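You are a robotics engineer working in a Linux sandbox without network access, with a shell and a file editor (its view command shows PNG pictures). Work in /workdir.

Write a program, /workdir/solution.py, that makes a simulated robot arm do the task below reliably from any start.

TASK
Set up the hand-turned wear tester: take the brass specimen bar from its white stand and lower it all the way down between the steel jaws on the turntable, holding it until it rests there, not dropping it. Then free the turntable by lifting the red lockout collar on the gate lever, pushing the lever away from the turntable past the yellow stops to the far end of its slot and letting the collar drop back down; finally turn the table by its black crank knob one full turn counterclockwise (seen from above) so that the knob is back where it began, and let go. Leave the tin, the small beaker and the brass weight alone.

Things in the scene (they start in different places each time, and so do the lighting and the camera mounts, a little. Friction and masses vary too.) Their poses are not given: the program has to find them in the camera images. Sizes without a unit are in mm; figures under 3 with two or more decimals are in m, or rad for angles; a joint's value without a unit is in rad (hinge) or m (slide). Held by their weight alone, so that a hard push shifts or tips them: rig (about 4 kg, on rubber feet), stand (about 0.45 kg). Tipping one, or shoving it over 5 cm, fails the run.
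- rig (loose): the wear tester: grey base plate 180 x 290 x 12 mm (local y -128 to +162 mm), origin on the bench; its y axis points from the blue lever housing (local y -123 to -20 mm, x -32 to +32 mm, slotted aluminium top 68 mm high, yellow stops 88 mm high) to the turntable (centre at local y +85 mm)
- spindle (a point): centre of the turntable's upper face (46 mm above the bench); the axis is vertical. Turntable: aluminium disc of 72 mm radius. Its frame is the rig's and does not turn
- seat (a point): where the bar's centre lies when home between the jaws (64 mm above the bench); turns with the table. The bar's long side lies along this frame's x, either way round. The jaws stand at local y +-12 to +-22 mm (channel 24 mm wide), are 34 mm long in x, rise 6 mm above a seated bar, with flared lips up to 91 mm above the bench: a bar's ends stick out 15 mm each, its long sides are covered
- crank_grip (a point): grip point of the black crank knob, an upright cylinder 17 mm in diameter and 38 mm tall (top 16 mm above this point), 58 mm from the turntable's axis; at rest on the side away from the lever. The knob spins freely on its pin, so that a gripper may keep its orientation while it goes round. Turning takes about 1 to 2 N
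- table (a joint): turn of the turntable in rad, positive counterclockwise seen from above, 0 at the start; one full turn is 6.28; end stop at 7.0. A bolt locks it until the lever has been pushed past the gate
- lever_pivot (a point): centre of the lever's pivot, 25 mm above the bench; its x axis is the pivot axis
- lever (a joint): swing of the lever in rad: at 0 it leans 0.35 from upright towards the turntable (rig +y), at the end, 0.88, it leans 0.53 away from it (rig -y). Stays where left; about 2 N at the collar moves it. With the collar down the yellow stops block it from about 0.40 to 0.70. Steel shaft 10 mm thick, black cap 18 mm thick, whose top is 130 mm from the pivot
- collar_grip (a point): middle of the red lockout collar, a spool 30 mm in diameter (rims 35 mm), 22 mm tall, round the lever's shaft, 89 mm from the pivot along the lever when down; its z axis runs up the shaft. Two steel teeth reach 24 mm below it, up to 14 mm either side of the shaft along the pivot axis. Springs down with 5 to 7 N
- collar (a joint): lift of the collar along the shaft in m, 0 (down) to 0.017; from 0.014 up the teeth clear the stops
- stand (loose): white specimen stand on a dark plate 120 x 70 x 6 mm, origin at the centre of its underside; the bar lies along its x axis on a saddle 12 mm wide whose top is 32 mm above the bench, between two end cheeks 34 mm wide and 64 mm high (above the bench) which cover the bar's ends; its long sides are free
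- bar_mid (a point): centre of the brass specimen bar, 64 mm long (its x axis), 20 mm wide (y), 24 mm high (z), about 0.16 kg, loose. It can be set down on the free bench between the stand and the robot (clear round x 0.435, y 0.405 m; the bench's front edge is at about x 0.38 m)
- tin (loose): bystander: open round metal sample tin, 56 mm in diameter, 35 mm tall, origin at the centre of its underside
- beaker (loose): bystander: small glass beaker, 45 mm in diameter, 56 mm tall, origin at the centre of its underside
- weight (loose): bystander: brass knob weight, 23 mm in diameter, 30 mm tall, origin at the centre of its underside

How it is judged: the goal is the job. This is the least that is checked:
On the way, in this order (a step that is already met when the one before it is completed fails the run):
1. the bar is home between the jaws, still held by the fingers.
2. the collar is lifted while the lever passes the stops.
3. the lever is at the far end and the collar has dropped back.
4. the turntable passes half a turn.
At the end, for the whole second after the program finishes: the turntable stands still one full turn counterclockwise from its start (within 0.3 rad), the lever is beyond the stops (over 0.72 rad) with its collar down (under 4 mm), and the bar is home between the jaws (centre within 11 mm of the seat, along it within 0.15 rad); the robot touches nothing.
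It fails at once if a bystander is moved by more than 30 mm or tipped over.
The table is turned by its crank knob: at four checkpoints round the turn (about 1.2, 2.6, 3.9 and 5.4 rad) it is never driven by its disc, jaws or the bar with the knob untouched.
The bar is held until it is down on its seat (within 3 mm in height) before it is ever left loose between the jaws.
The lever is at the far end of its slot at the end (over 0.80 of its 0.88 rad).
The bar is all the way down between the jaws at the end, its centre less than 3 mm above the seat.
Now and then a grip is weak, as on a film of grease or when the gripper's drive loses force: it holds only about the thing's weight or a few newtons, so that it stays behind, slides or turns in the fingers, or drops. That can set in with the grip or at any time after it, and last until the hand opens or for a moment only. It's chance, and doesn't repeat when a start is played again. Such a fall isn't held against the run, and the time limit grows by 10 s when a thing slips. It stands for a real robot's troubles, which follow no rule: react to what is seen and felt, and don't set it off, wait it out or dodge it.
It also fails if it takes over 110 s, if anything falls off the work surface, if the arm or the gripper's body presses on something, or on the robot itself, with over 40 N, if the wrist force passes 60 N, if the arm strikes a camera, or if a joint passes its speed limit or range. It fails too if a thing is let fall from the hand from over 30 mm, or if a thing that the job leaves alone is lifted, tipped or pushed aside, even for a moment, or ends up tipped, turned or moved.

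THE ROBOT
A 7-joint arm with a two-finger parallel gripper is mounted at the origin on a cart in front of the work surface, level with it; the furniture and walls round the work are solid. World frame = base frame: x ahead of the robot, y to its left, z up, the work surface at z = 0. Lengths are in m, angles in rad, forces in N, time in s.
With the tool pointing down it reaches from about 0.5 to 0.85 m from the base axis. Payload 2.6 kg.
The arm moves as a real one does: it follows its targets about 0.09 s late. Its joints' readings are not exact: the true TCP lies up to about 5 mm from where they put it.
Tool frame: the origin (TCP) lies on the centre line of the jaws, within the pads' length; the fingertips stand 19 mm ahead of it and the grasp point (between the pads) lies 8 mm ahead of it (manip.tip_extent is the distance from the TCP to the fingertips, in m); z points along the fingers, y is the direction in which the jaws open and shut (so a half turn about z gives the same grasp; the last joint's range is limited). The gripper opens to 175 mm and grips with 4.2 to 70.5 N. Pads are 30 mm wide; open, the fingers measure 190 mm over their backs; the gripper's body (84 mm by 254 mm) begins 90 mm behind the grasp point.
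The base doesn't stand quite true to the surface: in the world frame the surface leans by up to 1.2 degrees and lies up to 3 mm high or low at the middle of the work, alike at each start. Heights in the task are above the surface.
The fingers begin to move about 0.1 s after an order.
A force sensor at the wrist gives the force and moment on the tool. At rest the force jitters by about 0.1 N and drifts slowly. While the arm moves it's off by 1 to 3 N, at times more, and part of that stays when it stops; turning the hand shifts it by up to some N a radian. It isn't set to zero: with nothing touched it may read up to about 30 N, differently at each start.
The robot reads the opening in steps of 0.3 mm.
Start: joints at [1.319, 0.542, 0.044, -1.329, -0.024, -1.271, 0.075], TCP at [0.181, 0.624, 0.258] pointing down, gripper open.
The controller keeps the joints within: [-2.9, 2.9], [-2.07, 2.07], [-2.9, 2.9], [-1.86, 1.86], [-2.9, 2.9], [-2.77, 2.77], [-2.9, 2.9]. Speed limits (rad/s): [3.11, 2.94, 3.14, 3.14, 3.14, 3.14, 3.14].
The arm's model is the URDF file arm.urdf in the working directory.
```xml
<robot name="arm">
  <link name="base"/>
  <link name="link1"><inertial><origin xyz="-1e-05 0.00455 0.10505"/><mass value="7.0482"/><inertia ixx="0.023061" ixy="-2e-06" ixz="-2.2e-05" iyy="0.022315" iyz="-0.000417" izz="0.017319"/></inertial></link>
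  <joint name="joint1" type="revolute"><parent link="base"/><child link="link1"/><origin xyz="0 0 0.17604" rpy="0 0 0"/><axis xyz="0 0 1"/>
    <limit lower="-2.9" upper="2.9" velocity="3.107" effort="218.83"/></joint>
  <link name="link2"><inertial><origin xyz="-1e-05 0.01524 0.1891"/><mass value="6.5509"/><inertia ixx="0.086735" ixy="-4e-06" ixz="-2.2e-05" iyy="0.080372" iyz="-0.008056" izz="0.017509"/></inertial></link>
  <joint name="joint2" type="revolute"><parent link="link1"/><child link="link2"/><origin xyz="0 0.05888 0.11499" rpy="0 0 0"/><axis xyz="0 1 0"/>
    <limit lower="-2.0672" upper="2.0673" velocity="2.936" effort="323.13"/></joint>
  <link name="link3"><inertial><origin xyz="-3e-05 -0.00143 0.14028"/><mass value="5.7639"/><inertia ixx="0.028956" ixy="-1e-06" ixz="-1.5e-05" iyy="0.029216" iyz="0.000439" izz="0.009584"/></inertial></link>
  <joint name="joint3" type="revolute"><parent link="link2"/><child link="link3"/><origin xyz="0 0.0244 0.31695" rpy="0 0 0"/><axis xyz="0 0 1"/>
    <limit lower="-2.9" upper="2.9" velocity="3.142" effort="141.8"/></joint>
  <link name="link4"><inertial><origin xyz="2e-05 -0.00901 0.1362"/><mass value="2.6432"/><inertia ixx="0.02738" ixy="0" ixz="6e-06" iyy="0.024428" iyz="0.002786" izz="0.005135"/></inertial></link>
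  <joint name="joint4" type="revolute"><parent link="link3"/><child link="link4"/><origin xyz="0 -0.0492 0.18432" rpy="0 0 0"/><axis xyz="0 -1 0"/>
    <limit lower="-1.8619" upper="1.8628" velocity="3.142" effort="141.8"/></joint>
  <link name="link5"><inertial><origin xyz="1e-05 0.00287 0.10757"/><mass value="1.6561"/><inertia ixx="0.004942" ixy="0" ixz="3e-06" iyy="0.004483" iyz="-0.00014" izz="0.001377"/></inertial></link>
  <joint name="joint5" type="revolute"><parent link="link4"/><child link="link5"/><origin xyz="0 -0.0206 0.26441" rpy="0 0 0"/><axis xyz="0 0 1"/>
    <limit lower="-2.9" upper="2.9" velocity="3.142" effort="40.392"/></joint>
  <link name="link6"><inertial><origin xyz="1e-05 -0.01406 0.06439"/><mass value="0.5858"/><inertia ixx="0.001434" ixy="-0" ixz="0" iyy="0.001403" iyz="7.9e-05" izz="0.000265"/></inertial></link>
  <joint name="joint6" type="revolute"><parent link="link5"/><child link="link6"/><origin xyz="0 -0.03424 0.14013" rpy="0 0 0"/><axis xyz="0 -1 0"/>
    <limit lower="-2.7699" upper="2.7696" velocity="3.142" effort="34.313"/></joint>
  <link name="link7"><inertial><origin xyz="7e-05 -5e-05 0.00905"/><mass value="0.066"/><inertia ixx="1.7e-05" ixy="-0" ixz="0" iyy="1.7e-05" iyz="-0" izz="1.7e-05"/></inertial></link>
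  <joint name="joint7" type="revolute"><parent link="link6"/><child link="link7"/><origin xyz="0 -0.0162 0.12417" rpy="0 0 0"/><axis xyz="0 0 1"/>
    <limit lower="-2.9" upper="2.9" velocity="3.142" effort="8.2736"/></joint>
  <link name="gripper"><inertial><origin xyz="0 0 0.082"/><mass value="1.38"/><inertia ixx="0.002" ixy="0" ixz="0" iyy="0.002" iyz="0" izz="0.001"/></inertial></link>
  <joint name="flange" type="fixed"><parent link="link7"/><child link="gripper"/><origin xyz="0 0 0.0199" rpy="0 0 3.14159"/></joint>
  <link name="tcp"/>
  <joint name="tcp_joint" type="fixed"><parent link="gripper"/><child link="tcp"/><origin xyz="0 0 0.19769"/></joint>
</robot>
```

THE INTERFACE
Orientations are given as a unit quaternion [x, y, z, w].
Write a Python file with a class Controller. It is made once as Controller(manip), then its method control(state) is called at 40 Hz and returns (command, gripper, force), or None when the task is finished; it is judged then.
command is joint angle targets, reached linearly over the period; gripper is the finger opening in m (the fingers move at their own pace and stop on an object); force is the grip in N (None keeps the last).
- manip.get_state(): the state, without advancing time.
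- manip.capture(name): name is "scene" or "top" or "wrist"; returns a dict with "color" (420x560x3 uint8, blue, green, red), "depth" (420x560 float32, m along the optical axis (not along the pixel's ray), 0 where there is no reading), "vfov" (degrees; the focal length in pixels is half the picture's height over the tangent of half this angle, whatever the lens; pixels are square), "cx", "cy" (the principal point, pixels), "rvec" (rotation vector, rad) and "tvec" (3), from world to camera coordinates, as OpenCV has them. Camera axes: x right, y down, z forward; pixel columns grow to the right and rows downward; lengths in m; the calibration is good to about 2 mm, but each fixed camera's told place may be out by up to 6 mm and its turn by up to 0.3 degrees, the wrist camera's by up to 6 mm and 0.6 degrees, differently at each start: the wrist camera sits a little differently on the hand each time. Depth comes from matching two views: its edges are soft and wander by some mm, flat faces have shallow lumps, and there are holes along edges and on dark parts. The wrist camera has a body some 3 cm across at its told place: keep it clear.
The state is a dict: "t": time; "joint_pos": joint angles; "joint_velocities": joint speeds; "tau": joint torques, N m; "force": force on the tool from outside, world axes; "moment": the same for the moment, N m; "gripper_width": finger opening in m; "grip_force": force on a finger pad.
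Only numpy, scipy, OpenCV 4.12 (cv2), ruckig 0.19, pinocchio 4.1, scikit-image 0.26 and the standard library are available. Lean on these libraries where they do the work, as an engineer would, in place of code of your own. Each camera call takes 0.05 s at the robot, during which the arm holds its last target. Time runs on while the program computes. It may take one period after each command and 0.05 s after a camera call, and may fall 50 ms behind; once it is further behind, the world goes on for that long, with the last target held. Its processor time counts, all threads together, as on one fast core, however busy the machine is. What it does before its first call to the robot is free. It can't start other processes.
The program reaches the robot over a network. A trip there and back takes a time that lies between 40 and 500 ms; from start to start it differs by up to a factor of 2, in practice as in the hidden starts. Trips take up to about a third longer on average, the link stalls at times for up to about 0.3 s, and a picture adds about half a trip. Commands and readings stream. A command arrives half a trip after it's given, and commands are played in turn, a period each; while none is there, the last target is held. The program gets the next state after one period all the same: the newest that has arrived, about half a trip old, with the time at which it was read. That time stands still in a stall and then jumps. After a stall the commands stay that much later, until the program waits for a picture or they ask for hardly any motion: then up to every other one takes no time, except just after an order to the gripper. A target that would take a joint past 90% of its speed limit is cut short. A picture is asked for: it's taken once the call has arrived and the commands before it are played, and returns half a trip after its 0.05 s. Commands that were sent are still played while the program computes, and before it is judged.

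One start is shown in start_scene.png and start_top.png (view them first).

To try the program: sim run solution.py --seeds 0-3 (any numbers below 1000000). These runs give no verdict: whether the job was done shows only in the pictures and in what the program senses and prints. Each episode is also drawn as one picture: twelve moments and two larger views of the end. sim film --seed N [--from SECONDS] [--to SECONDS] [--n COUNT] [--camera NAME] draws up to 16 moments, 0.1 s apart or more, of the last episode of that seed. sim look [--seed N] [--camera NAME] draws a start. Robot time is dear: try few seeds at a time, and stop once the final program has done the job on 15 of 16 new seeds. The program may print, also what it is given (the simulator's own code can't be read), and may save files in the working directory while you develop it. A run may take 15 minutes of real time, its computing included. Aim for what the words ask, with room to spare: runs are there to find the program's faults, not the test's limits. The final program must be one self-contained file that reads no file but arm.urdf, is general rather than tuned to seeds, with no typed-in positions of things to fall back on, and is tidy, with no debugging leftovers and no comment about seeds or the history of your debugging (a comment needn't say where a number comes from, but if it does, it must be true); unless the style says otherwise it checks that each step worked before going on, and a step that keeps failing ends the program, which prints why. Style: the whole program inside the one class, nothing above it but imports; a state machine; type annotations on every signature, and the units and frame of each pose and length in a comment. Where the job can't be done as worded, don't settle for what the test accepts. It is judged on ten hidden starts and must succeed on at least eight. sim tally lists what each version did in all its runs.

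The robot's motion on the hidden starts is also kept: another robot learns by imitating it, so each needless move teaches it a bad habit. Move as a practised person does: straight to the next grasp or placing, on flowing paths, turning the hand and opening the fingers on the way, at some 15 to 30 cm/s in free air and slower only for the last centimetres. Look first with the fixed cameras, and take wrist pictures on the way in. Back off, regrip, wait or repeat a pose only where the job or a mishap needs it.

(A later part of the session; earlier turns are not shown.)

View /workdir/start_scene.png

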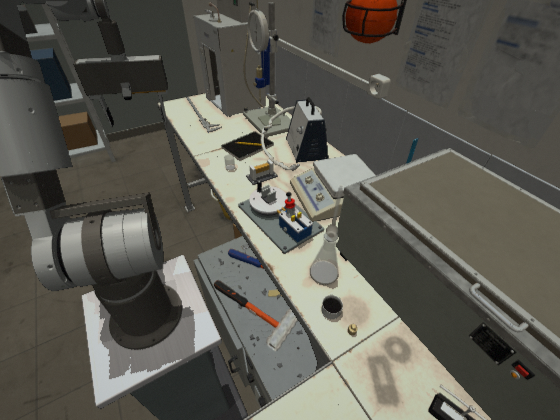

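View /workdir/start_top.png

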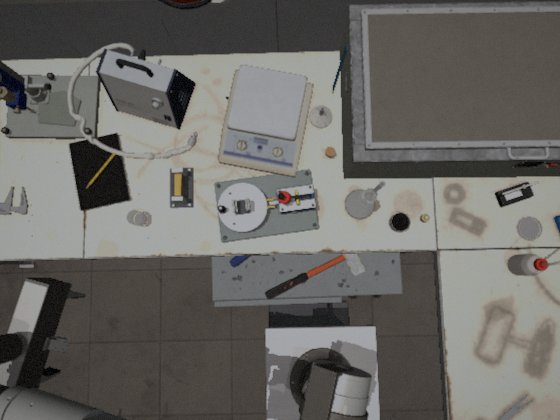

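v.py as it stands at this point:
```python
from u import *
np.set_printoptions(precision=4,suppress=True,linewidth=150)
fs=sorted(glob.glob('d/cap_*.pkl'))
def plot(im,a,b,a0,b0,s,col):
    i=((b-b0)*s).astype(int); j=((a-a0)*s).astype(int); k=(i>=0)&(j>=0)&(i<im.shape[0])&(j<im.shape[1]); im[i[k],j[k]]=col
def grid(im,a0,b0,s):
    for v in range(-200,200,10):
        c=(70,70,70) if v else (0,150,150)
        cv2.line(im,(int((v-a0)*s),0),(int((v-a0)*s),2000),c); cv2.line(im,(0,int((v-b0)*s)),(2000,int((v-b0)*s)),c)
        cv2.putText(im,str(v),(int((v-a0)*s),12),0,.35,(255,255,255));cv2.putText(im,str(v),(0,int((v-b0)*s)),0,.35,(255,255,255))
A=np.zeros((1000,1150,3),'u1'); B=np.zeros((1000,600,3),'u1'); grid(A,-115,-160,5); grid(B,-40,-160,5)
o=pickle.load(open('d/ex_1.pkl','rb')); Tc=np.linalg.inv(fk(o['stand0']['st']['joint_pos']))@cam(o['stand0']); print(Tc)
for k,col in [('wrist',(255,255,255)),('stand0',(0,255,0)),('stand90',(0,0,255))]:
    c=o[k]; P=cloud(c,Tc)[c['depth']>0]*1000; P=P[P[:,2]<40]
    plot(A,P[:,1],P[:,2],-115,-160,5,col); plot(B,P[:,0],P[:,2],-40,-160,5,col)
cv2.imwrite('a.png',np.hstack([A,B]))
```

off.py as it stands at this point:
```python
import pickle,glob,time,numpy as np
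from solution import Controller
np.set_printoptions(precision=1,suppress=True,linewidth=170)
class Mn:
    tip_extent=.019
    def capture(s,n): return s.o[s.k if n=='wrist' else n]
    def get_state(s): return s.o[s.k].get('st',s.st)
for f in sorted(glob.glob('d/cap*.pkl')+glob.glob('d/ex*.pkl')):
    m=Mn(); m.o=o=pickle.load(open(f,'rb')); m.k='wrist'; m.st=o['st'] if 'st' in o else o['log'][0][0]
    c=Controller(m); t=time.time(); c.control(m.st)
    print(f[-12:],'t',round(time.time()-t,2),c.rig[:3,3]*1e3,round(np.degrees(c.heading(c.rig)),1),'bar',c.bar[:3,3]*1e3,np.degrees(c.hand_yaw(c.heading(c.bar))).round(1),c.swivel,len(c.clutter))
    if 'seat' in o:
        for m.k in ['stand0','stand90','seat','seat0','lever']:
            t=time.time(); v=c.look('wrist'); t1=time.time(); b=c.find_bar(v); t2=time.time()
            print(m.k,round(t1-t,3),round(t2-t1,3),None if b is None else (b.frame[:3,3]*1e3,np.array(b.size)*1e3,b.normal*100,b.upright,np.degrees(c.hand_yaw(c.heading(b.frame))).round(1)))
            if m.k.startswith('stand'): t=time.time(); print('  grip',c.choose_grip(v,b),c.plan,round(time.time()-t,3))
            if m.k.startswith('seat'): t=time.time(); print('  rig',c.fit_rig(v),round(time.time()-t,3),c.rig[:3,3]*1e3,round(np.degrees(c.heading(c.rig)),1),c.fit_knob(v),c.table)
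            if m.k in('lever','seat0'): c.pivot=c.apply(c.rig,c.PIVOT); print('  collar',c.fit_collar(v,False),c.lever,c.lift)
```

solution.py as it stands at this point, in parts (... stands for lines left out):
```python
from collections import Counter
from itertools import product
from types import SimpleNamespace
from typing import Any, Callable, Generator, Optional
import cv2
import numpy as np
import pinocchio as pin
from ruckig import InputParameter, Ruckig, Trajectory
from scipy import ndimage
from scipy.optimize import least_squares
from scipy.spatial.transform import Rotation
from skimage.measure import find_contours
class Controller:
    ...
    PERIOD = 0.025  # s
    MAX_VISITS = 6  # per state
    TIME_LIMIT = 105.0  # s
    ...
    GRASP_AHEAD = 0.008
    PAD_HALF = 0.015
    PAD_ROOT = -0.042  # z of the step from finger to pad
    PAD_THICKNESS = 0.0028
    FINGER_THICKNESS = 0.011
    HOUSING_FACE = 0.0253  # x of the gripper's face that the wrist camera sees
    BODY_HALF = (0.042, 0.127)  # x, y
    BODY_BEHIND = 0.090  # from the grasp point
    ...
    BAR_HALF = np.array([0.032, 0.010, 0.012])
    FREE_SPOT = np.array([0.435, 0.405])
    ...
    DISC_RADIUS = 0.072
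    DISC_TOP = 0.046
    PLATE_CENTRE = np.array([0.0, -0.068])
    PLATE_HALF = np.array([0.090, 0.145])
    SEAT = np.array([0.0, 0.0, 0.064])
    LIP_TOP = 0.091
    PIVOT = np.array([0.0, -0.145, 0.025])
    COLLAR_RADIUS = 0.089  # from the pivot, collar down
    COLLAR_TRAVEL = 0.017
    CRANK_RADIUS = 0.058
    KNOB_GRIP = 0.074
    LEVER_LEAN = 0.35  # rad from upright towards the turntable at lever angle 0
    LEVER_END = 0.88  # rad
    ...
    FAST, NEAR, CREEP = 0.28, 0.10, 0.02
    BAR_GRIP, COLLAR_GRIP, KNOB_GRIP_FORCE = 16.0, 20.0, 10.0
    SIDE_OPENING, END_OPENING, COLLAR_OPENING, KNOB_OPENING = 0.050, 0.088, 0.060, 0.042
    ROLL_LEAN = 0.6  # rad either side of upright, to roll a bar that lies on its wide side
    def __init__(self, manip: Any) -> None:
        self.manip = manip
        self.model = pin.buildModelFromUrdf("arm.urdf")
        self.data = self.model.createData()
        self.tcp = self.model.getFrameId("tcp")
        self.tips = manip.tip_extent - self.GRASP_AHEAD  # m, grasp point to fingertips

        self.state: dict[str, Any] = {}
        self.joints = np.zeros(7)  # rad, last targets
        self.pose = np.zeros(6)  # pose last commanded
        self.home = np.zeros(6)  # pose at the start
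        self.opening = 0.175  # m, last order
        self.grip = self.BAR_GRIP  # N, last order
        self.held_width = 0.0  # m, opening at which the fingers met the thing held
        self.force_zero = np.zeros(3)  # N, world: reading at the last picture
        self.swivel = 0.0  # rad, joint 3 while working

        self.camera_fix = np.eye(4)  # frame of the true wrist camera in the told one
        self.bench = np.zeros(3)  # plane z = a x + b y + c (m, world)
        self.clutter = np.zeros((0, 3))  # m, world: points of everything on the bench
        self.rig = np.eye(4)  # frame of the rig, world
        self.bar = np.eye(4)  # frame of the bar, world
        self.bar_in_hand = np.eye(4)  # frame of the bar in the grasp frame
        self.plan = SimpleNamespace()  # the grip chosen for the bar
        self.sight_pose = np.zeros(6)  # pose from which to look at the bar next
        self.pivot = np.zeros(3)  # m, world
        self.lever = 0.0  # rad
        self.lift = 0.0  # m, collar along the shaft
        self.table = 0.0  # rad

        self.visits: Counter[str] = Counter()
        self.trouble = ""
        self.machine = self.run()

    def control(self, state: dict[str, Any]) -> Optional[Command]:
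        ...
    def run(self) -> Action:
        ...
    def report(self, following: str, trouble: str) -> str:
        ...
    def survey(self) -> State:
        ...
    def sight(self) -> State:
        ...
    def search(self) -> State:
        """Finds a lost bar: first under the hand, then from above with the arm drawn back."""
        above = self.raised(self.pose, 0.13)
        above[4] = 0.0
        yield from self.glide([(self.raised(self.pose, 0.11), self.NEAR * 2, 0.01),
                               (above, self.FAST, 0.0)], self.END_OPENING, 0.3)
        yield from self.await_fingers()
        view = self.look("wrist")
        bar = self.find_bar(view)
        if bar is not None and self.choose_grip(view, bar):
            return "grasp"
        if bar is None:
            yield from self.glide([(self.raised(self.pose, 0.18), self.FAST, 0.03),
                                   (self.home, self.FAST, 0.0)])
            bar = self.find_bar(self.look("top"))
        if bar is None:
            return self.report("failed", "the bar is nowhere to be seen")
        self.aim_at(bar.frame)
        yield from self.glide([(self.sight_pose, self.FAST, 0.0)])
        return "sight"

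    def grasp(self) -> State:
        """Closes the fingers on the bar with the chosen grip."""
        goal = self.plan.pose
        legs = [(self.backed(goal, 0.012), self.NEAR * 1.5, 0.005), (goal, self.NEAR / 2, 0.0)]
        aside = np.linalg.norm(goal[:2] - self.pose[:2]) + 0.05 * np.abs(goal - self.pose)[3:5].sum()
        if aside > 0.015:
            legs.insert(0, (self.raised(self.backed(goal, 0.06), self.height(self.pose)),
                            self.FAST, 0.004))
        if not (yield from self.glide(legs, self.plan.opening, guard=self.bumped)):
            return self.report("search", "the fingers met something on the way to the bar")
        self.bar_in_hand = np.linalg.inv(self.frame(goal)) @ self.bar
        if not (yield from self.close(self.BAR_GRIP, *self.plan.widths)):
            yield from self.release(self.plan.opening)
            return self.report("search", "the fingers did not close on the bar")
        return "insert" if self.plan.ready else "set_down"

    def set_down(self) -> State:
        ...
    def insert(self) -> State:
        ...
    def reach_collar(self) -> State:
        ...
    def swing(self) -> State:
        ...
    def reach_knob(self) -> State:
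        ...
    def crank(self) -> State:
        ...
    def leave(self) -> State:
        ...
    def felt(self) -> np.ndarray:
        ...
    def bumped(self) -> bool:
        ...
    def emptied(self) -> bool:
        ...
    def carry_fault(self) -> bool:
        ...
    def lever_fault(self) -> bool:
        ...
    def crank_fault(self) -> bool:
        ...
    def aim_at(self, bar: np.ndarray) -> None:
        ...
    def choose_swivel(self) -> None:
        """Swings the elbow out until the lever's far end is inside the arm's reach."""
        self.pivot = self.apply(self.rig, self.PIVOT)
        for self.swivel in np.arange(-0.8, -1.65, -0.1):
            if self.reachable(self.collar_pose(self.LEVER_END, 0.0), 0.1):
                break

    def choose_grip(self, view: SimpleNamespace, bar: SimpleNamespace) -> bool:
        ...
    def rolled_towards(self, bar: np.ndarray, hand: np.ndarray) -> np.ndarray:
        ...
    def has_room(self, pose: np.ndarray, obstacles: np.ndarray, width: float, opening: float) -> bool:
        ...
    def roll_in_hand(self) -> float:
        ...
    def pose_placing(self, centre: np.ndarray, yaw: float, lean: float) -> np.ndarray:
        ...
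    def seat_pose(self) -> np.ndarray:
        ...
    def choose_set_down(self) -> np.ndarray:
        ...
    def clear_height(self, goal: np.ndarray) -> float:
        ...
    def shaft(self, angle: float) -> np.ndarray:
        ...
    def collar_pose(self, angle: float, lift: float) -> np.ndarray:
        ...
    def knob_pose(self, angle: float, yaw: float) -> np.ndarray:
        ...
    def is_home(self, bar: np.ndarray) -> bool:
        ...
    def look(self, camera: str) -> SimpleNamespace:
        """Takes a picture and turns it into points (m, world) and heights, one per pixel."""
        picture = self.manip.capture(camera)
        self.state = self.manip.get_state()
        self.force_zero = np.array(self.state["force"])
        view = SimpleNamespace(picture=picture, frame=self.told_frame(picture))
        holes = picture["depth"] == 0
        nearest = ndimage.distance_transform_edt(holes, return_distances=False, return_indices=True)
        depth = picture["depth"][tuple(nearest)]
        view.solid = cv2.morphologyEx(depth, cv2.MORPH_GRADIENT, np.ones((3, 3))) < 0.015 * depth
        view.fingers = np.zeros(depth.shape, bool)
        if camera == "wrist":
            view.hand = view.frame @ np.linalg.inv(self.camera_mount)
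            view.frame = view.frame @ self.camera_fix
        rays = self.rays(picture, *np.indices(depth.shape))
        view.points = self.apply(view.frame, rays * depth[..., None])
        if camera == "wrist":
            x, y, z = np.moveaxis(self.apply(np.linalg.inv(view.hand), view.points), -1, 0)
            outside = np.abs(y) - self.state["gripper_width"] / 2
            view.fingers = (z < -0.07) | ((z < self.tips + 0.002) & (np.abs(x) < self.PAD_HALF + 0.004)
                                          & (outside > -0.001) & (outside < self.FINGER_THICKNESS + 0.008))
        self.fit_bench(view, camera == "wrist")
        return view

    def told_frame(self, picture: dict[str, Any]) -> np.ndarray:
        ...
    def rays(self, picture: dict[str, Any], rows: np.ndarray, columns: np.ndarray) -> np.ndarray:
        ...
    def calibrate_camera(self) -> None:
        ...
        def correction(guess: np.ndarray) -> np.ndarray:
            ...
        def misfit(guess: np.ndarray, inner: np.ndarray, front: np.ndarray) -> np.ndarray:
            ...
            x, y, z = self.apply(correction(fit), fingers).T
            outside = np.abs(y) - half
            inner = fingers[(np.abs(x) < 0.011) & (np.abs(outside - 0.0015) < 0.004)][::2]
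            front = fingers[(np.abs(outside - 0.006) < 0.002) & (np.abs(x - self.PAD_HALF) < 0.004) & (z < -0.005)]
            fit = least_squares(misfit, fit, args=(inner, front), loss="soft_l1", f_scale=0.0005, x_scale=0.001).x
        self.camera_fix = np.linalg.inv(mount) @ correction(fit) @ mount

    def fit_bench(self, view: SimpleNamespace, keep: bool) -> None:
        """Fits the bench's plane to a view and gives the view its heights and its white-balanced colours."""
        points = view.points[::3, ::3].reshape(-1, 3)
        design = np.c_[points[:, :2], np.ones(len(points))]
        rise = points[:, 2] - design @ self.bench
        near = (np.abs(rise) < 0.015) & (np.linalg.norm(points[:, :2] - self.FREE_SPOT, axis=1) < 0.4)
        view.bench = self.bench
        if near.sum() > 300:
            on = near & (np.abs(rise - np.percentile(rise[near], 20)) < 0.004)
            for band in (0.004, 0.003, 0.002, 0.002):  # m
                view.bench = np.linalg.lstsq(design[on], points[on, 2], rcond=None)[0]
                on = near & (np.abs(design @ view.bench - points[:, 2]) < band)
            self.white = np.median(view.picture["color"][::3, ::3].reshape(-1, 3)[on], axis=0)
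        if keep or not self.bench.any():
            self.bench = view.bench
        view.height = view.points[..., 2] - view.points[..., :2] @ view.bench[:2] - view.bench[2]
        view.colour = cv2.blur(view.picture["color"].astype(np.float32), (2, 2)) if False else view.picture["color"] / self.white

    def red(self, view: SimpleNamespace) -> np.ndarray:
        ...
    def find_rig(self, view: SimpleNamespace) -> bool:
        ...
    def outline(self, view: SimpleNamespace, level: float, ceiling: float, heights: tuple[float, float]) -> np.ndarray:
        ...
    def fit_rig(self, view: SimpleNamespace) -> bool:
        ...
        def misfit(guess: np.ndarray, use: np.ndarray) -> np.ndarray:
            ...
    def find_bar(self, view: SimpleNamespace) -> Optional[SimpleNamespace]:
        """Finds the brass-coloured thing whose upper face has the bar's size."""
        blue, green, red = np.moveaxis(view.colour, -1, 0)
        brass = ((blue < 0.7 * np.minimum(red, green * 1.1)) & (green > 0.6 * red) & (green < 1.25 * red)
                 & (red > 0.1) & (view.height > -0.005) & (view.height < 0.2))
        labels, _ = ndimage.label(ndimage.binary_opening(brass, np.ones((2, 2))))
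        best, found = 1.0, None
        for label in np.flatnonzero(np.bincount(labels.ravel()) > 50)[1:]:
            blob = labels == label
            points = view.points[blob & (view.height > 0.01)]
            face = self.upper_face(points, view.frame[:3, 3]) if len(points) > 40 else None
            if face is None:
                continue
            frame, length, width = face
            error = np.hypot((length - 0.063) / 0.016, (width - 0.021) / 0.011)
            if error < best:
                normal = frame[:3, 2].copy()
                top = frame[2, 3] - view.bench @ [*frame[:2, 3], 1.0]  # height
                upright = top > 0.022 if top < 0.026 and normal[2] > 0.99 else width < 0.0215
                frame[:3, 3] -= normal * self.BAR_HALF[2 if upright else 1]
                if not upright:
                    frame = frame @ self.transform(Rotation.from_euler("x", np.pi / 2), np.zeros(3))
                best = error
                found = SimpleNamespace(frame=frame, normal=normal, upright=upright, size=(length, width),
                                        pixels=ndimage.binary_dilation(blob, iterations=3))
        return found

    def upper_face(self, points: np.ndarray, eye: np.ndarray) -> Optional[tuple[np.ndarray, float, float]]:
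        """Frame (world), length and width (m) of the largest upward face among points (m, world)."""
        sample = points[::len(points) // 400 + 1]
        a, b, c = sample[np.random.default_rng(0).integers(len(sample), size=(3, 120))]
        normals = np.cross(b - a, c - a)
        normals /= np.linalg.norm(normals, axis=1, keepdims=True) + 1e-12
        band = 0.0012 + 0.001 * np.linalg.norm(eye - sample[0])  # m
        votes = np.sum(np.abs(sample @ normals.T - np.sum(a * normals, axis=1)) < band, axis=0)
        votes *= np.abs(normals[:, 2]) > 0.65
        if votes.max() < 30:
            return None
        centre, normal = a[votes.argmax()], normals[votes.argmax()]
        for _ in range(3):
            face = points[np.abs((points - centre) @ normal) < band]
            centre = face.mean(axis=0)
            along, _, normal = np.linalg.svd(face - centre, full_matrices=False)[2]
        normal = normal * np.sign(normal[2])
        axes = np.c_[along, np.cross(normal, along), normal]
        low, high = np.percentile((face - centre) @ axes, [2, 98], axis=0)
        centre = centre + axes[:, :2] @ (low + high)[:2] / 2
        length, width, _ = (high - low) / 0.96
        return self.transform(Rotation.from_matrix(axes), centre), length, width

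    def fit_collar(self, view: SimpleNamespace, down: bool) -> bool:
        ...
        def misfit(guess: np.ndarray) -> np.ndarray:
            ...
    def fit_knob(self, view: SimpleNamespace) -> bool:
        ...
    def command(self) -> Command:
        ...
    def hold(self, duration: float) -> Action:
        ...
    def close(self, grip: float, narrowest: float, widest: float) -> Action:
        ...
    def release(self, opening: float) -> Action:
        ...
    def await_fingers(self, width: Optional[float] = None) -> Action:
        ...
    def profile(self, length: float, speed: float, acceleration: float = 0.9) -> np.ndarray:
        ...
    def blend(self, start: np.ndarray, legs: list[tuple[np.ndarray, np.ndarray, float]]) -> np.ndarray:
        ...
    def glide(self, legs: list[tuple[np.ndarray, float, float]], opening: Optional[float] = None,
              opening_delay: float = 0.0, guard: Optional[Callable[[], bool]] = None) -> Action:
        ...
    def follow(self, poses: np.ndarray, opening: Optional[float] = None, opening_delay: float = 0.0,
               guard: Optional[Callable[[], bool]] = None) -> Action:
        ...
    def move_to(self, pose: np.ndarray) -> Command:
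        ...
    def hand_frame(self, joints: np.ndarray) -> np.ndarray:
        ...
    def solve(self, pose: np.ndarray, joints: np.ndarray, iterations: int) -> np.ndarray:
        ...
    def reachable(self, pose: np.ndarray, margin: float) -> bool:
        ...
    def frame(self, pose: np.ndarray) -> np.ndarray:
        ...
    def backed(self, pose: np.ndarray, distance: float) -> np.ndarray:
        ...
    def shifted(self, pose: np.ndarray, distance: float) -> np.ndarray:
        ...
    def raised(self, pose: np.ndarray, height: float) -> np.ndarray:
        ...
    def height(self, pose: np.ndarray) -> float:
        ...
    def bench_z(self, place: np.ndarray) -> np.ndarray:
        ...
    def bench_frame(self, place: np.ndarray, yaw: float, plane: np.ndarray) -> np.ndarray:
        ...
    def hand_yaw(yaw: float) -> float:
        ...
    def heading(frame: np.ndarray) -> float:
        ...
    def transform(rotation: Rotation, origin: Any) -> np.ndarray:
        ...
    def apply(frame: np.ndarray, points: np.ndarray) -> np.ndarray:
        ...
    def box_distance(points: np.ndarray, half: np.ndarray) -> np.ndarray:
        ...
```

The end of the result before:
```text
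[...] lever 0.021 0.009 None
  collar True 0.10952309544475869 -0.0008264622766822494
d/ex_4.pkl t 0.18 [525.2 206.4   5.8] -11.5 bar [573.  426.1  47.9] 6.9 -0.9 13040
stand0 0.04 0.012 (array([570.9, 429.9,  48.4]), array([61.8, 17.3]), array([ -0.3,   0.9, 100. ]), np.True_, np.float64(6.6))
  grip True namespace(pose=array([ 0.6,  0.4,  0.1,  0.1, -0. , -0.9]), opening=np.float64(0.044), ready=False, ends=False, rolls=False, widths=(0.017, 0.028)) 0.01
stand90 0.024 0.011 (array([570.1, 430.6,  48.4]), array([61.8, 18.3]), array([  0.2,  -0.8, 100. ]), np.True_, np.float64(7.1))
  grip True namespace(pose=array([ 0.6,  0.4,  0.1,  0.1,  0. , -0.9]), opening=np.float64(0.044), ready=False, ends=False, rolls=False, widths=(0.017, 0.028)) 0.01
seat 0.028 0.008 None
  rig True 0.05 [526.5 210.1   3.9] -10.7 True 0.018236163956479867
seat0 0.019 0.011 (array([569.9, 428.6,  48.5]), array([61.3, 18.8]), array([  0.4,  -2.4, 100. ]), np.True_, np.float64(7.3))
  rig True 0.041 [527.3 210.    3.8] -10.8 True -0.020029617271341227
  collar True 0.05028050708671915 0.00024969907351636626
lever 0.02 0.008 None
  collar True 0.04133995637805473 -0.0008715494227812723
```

```bash
cd /workdir; cat > v.py <<'E'
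import pickle,glob,time,numpy as np,cv2
from solution import Controller
from scipy import ndimage
np.set_printoptions(precision=2,suppress=True,linewidth=170)
class Mn:
    tip_extent=.019
    def capture(s,n): return s.o[n]
    def get_state(s): return s.o['st']
ims=[]
for f in sorted(glob.glob('d/cap*.pkl')):
    m=Mn(); m.o=o=pickle.load(open(f,'rb')); c=Controller(m); v=c.look('top'); print(v.bench*1e3,c.white)
    b,g,r=np.moveaxis(v.colour,-1,0); s=b/np.minimum(r,g*1.1+1e-6).clip(1e-3)
    im=cv2.applyColorMap((np.clip((v.height+.01)/.08,0,1)*255).astype('u1'),cv2.COLORMAP_TURBO)
    im2=o['top']['color'].copy(); im2[(s<.7)&(g>.6*r)&(r>.1)]=(255,0,255)
    ims.append(cv2.resize(np.hstack([im[150:260,130:340],im2[150:260,130:340]]),None,fx=2,fy=2,interpolation=0))
cv2.imwrite('a.png',np.vstack([np.hstack(ims[i:i+2]) for i in (0,2,4)]))
E
python v.py
```

View /workdir/a.png

```text
[-3.75  2.34  4.02] [171. 182. 191.]
[-7.13  2.73  5.67] [157. 171. 182.]
[-5.85  2.13  7.16] [165. 175. 183.]
[-4.96 -0.22 -2.79] [166. 174. 182.]
[-7.27  2.17 -3.57] [181. 179. 178.]
[-8.52  0.29 -3.  ] [184. 181. 180.]
```

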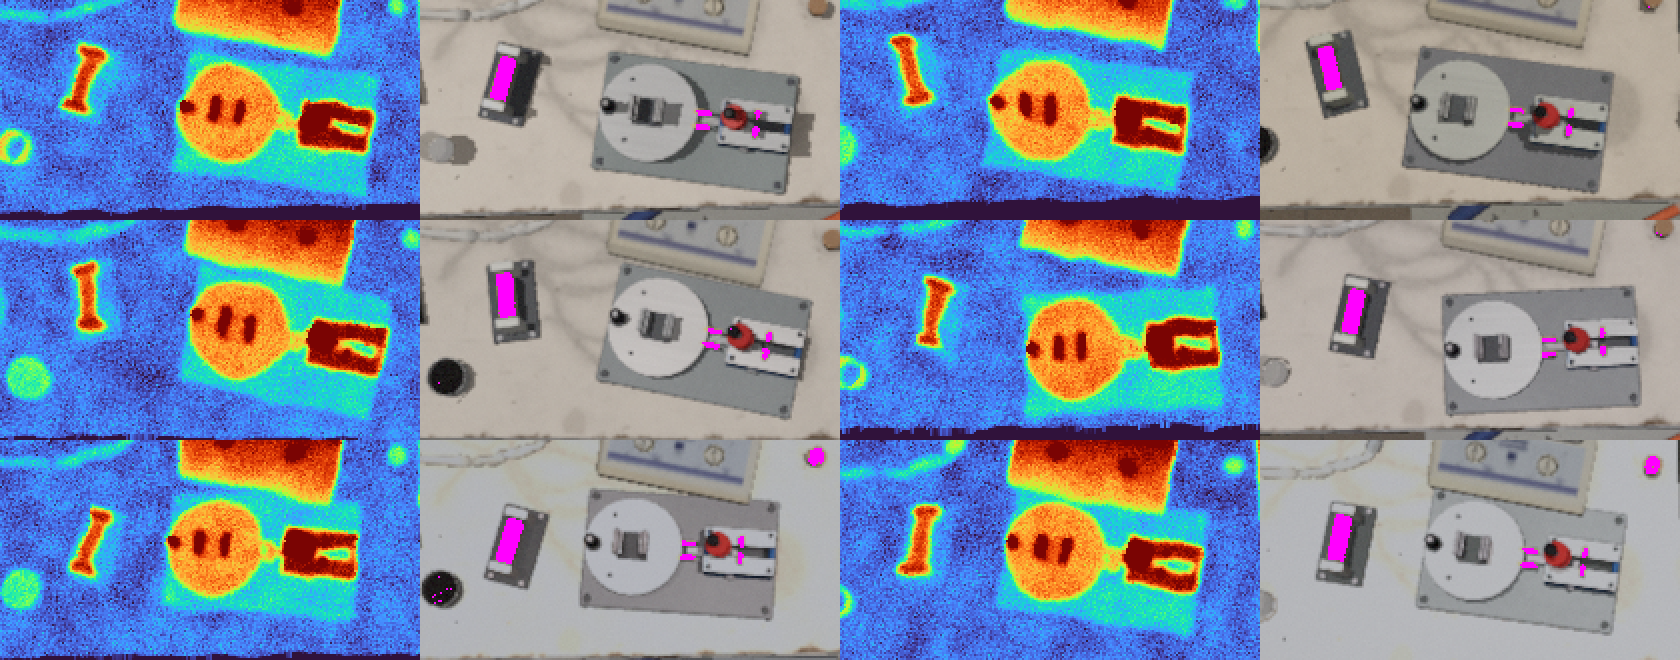

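```bash
cd /workdir; python - <<'E'
s=open('solution.py').read()
def R(a,b):
    global s
    assert s.count(a)==1,(a,s.count(a)); s=s.replace(a,b)
R('''        view = SimpleNamespace(picture=picture, frame=self.told_frame(picture))
''','''        view = SimpleNamespace(picture=picture, frame=self.told_frame(picture), close=camera == "wrist")
''')
R('''        view.solid = cv2''','''        if not view.close:
            depth = cv2.GaussianBlur(depth, (0, 0), 1.0)
        view.solid = cv2''')
s=s.replace('if camera == "wrist":','if view.close:')
R('self.fit_bench(view, camera == "wrist")','self.fit_bench(view)')
R('def fit_bench(self, view: SimpleNamespace, keep: bool)','def fit_bench(self, view: SimpleNamespace)')
R('if keep or not','if view.close or not')
R('''cv2.blur(view.picture["color"].astype(np.float32), (2, 2)) if False else ''','')
R('''            face = self.upper_face(points, view.frame[:3, 3]) if len(points) > 40 else None
''','''            if len(points) < 40:
                continue
            if not view.close:  # the depth is too coarse for a face: take the outline at the top's level
                eye, level = view.frame[:3, 3], np.percentile(points[:, 2], 80)
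                points = eye + (points - eye) * ((level - eye[2]) / (points[:, 2:] - eye[2]))
            face = self.upper_face(points)
''')
R('def upper_face(self, points: np.ndarray, eye: np.ndarray)','def upper_face(self, points: np.ndarray)')
R('band = 0.0012 + 0.001 * np.linalg.norm(eye - sample[0])  # m','band = 0.0015  # m')
R('(width - 0.021) / 0.011','(width - 0.022) / 0.012')
R('''                upright = top > 0.022 if top < 0.026 and normal[2] > 0.99 else width < 0.0215
''','''                on_bench = top < 0.026 and normal[2] > 0.99
                upright = top > 0.022 if on_bench else self.surely_upright or width < 0.0202
''')
R('''        self.plan = SimpleNamespace()  #''','''        self.surely_upright = True  # the bar cannot be lying on its wide side
        self.plan = SimpleNamespace()  #''')
R('''        above = self.raised(self.pose, 0.13)
''','''        self.surely_upright = False
        above = self.raised(self.pose, 0.13)
''')
R('''        return "insert" if self.plan.ready''','''        self.surely_upright = self.plan.ready
        return "insert" if self.plan.ready''')
R('''            if self.reachable(self.collar_pose(self.LEVER_END, 0.0), 0.1):
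                break''','''            if all(self.reachable(pose, 0.08) for pose in (
                    self.collar_pose(self.LEVER_END, 0.0), self.knob_pose(inwards, np.pi / 2))):
                break''')
R('''        """Swings the elbow out until the lever's far end is inside the arm's reach."""
''','''        """Swings the elbow out until the arm can reach in to the lever's far end and the crank's near side."""
        inwards = np.arctan2(self.rig[1, 3], self.rig[0, 3]) + np.pi / 2 - self.heading(self.rig)  # rad, table angle
''')
R('''        self.clutter = np.zeros''','''        self.white = np.full(3, 200.0)  # the bench's colour
        self.clutter = np.zeros''')
open('solution.py','w').write(s)
E
OMP_NUM_THREADS=1 python off.py | grep pkl
cat > wrap.txt <<'E'

import pickle,time,os
Base=Controller
class Controller(Base):
    def __init__(s,m):
        super().__init__(m); s.log=[]; s.pics=[]; np.set_printoptions(precision=1,suppress=True,linewidth=200); s.name=''
    def control(s,st):
        try: r=super().control(st)
        except Exception:
            import traceback; print(traceback.format_exc()); r=None
        if not s.log: s.id='%s_%d'%(TAG,abs(st['force'][0]*10)//1*1000+abs(st['force'][1]*10)//1); print('ID',s.id)
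        n=s.machine.gi_frame.f_locals['name'] if s.machine.gi_frame else 'end'
        if n!=s.name: s.name=n; s.seq=getattr(s,'seq','')+' %s@%.1f'%(n,st['t'])
        s.log.append(dict(st=st,pose=s.pose.copy(),q=s.joints.copy(),op=s.opening,name=n,zero=s.force_zero.copy(),rig=s.rig.copy(),pivot=s.pivot.copy()))
        if r is None:
            print(s.seq); s.bar_note='' ; pickle.dump((s.log,s.pics),open('d/run_%s.pkl'%s.id,'wb'))
        return r
    def look(s,c):
        v=super().look(c); s.pics.append((s.name,c,v.picture,s.state,s.camera_fix,s.camera_mount)); return v
    def find_bar(s,v):
        b=super().find_bar(v)
        if V or b is None: print(' bar',s.name,None if b is None else (b.frame[:3,3]*1e3,np.array(b.size)*1e3,b.normal*100,bool(b.upright),'rig',s.apply(np.linalg.inv(s.rig),b.frame[:3,3])*1e3,'hand',s.apply(np.linalg.inv(v.hand),b.frame[:3,3])*1e3 if v.close else ''))
        elif s.name=='insert' and b.frame[2,3]<.09: print(' seated',s.apply(np.linalg.inv(s.rig),b.frame[:3,3])*1e3)
        return b
    def fit_rig(s,v):
        r=super().fit_rig(v)
        if V: print(' rig',r,s.rig[:3,3]*1e3,round(np.degrees(s.heading(s.rig)),2))
        return r
    def fit_collar(s,v,d):
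        p=s.pivot; r=super().fit_collar(v,d); print(' collar',r,round(s.lever,3),round(s.lift*1e3,1),(s.pivot-p)*1e3); return r
    def fit_knob(s,v):
        r=super().fit_knob(v); print(' knob',r,round(s.table,3)); return r
E
cat > mk.sh <<'E'
(cat solution.py; echo "TAG='$1'; V=${2:-0}"; cat wrap.txt; [ -n "$3" ] && cat $3) > dev.py; true
E
sh mk.sh a 1; sim run dev.py --seeds 0-1
```

```text
98126943.pkl t 0.12 [505.6 211.7   4.3] -9.7 bar [561.7 421.   49.9] -16.3 -1.0 12805
14758868.pkl t 0.11 [491.5 240.9   3.4] -9.1 bar [553.8 428.4  46.6] 13.8 -1.2 12330
40346735.pkl t 0.12 [526.8 207.2   6.1] -12.1 bar [571.1 425.8  48.7] 6.2 -0.8 13862
52048492.pkl t 0.15 [477.5 204.2  -2.3] 1.4 bar [534.5 406.3  40.2] -11.2 -1.5999999999999999 11393
71698824.pkl t 0.13 [520.3 227.9  -5.7] -4.8 bar [533.2 410.4  37.7] -17.2 -0.8 13078
69216828.pkl t 0.13 [530.9 219.   -6. ] -9.9 bar [554.7 410.9  36.3] -10.7 -0.8 14459
d/ex_1.pkl t 0.12 [491.5 240.9   3.4] -9.1 bar [553.8 428.4  46.6] 13.8 -1.2 12330
d/ex_4.pkl t 0.12 [526.8 207.2   6.1] -12.1 bar [571.1 425.8  48.7] 6.2 -0.8 13862
seed 0: ran (29.22 s, 0.42 s of it while the program computed)
  peaks (forces smoothed over 0.04 s; joint_speed as a share of its limit): {'wrist_N': 15.95, 'joint_speed': 0.52}
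  printed:
     rig True [525.5 206.9   5.5] -10.88
     bar  (array([571.3, 425.7,  49.1]), array([63.7, 23.5]), array([  0.,   0., 100.]), True, 'rig', array([  3.3, 223.5,  43.2]), 'hand', '')
    ID a_44086
     bar survey (array([570.6, 429.9,  48.5]), array([63. , 17.8]), array([  0.3,  -1.4, 100. ]), True, 'rig', array([  1.9, 227.5,  42.7]), 'hand', array([-0.8, -6.8, 66.4]))
     bar set_down (array([434.8, 406.4,  17.2]), array([62.2, 19. ]), array([  0.4,  -0.5, 100. ]), True, 'rig', array([-125.3,  174.8,   13.3]), 'hand', array([ 2.5, -1.3, 30. ]))
     rig True [526.6 210.1   4.2] -10.69
     bar insert (array([525. , 209.9, 120.7]), array([63.4, 19.2]), array([  0.5,   0. , 100. ]), True, 'rig', array([ -1.7,   0. , 116.4]), 'hand', array([-0.1,  0.2,  2.4]))
     bar insert (array([527. , 209.8,  68.3]), array([63.7, 19.1]), array([  0.1,  -1. , 100. ]), True, 'rig', array([ 0.3,  0. , 64.1]), 'hand', array([-0.2,  0.2,  2.4]))
     collar True 0.042 0.0 [-1.4 -0.1 -1.1]
     collar True 0.876 2.1 [-0.1  0.   0. ]
     rig True [526.7 210.6   4.1] -10.77
     knob True 0.001
     knob True 6.306
    done at 27.7 s
     survey@0.0 sight@2.7 grasp@3.1 set_down@4.5 sight@8.3 grasp@8.6 insert@9.7 reach_collar@13.7 swing@16.3 reach_knob@18.7 crank@22.3 leave@26.4 end@27.7
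seed 1: ran (42.7 s, 0.5 s of it while the program computed)
  peaks (forces smoothed over 0.04 s; joint_speed as a share of its limit): {'wrist_N': 12.68, 'joint_speed': 0.55}
  printed:
     rig True [490.6 242.8   3.6] -9.16
     bar  (array([554. , 428.3,  46.7]), array([61.7, 22.4]), array([  0.,   0., 100.]), True, 'rig', array([ 32.6, 193.4,  42.5]), 'hand', '')
    ID a_13081
     bar survey (array([561. , 424.7,  48.4]), array([62.2, 18. ]), array([  0.4,  -0.8, 100. ]), True, 'rig', array([ 40.2, 191.1,  44.2]), 'hand', array([ 5.7,  2.6, 64.6]))
    5.3 s: the bar slipped out on the way to the bench -> search
     bar search (array([561. , 424.1,  48.4]), array([62.1, 17.4]), array([  0.2,  -1.1, 100. ]), True, 'rig', array([ 32.6, 192.8,  44.8]), 'hand', array([21.1,  1.4, 86.1]))
     bar set_down (array([434.9, 405.7,  16.9]), array([61.5, 18.8]), array([  0.6,   0.9, 100. ]), True, 'rig', array([-88.7, 154.5,  12.5]), 'hand', array([ 1.6, -1.1, 30.7]))
    14.9 s: the bar slipped out on the way to the jaws -> search
     bar search None
     bar search (array([427.7, 409.4,  16.2]), array([62.5, 19.2]), array([  0.,   0., 100.]), False, 'rig', array([-96.3, 156.9,  11.8]), 'hand', '')
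     bar search (array([435.6, 406.1,  16.8]), array([61.4, 17.3]), array([  0.4,  -1.2, 100. ]), True, 'rig', array([-88. , 154.9,  12.5]), 'hand', array([ 6.8, -1.3, 96.4]))
     rig True [499.3 238.3   4.3] -8.51
     bar insert (array([498.1, 238. , 120.6]), array([63.2, 18.6]), array([  0.3,   0.8, 100. ]), True, 'rig', array([ -1.5,  -0.1, 116.4]), 'hand', array([-0.4, -0.1,  2.6]))
     bar insert (array([499.7, 237.7,  68.2]), array([63.4, 19.2]), array([  0.,  -1., 100.]), True, 'rig', array([ 0.3, -0.4, 63.9]), 'hand', array([-0.8, -0.1,  2.6]))
     collar True 0.109 0.0 [-0.9 -0.1 -1.1]
     collar True 0.878 1.4 [-0.1  0.   0. ]
     rig True [499.3 238.9   4.3] -8.68
     knob True 0.004
     knob True 6.291
    done at 41.2 s
     survey@0.0 sight@2.8 grasp@3.2 set_down@4.6 search@5.3 grasp@6.3 set_down@8.6 sight@12.2 grasp@12.7 insert@13.8 search@14.5 sight@20.4 grasp@20.8 insert@23.6 reach_collar@27.6 swing@30.3 reach_knob@32.6 crank@36.2 leave@40.0 end@41.2
seed 0 drawn, picture: /workdir/pics/film_10_0.png
seed 1 drawn, picture: /workdir/pics/film_10_1.png
2 run
```

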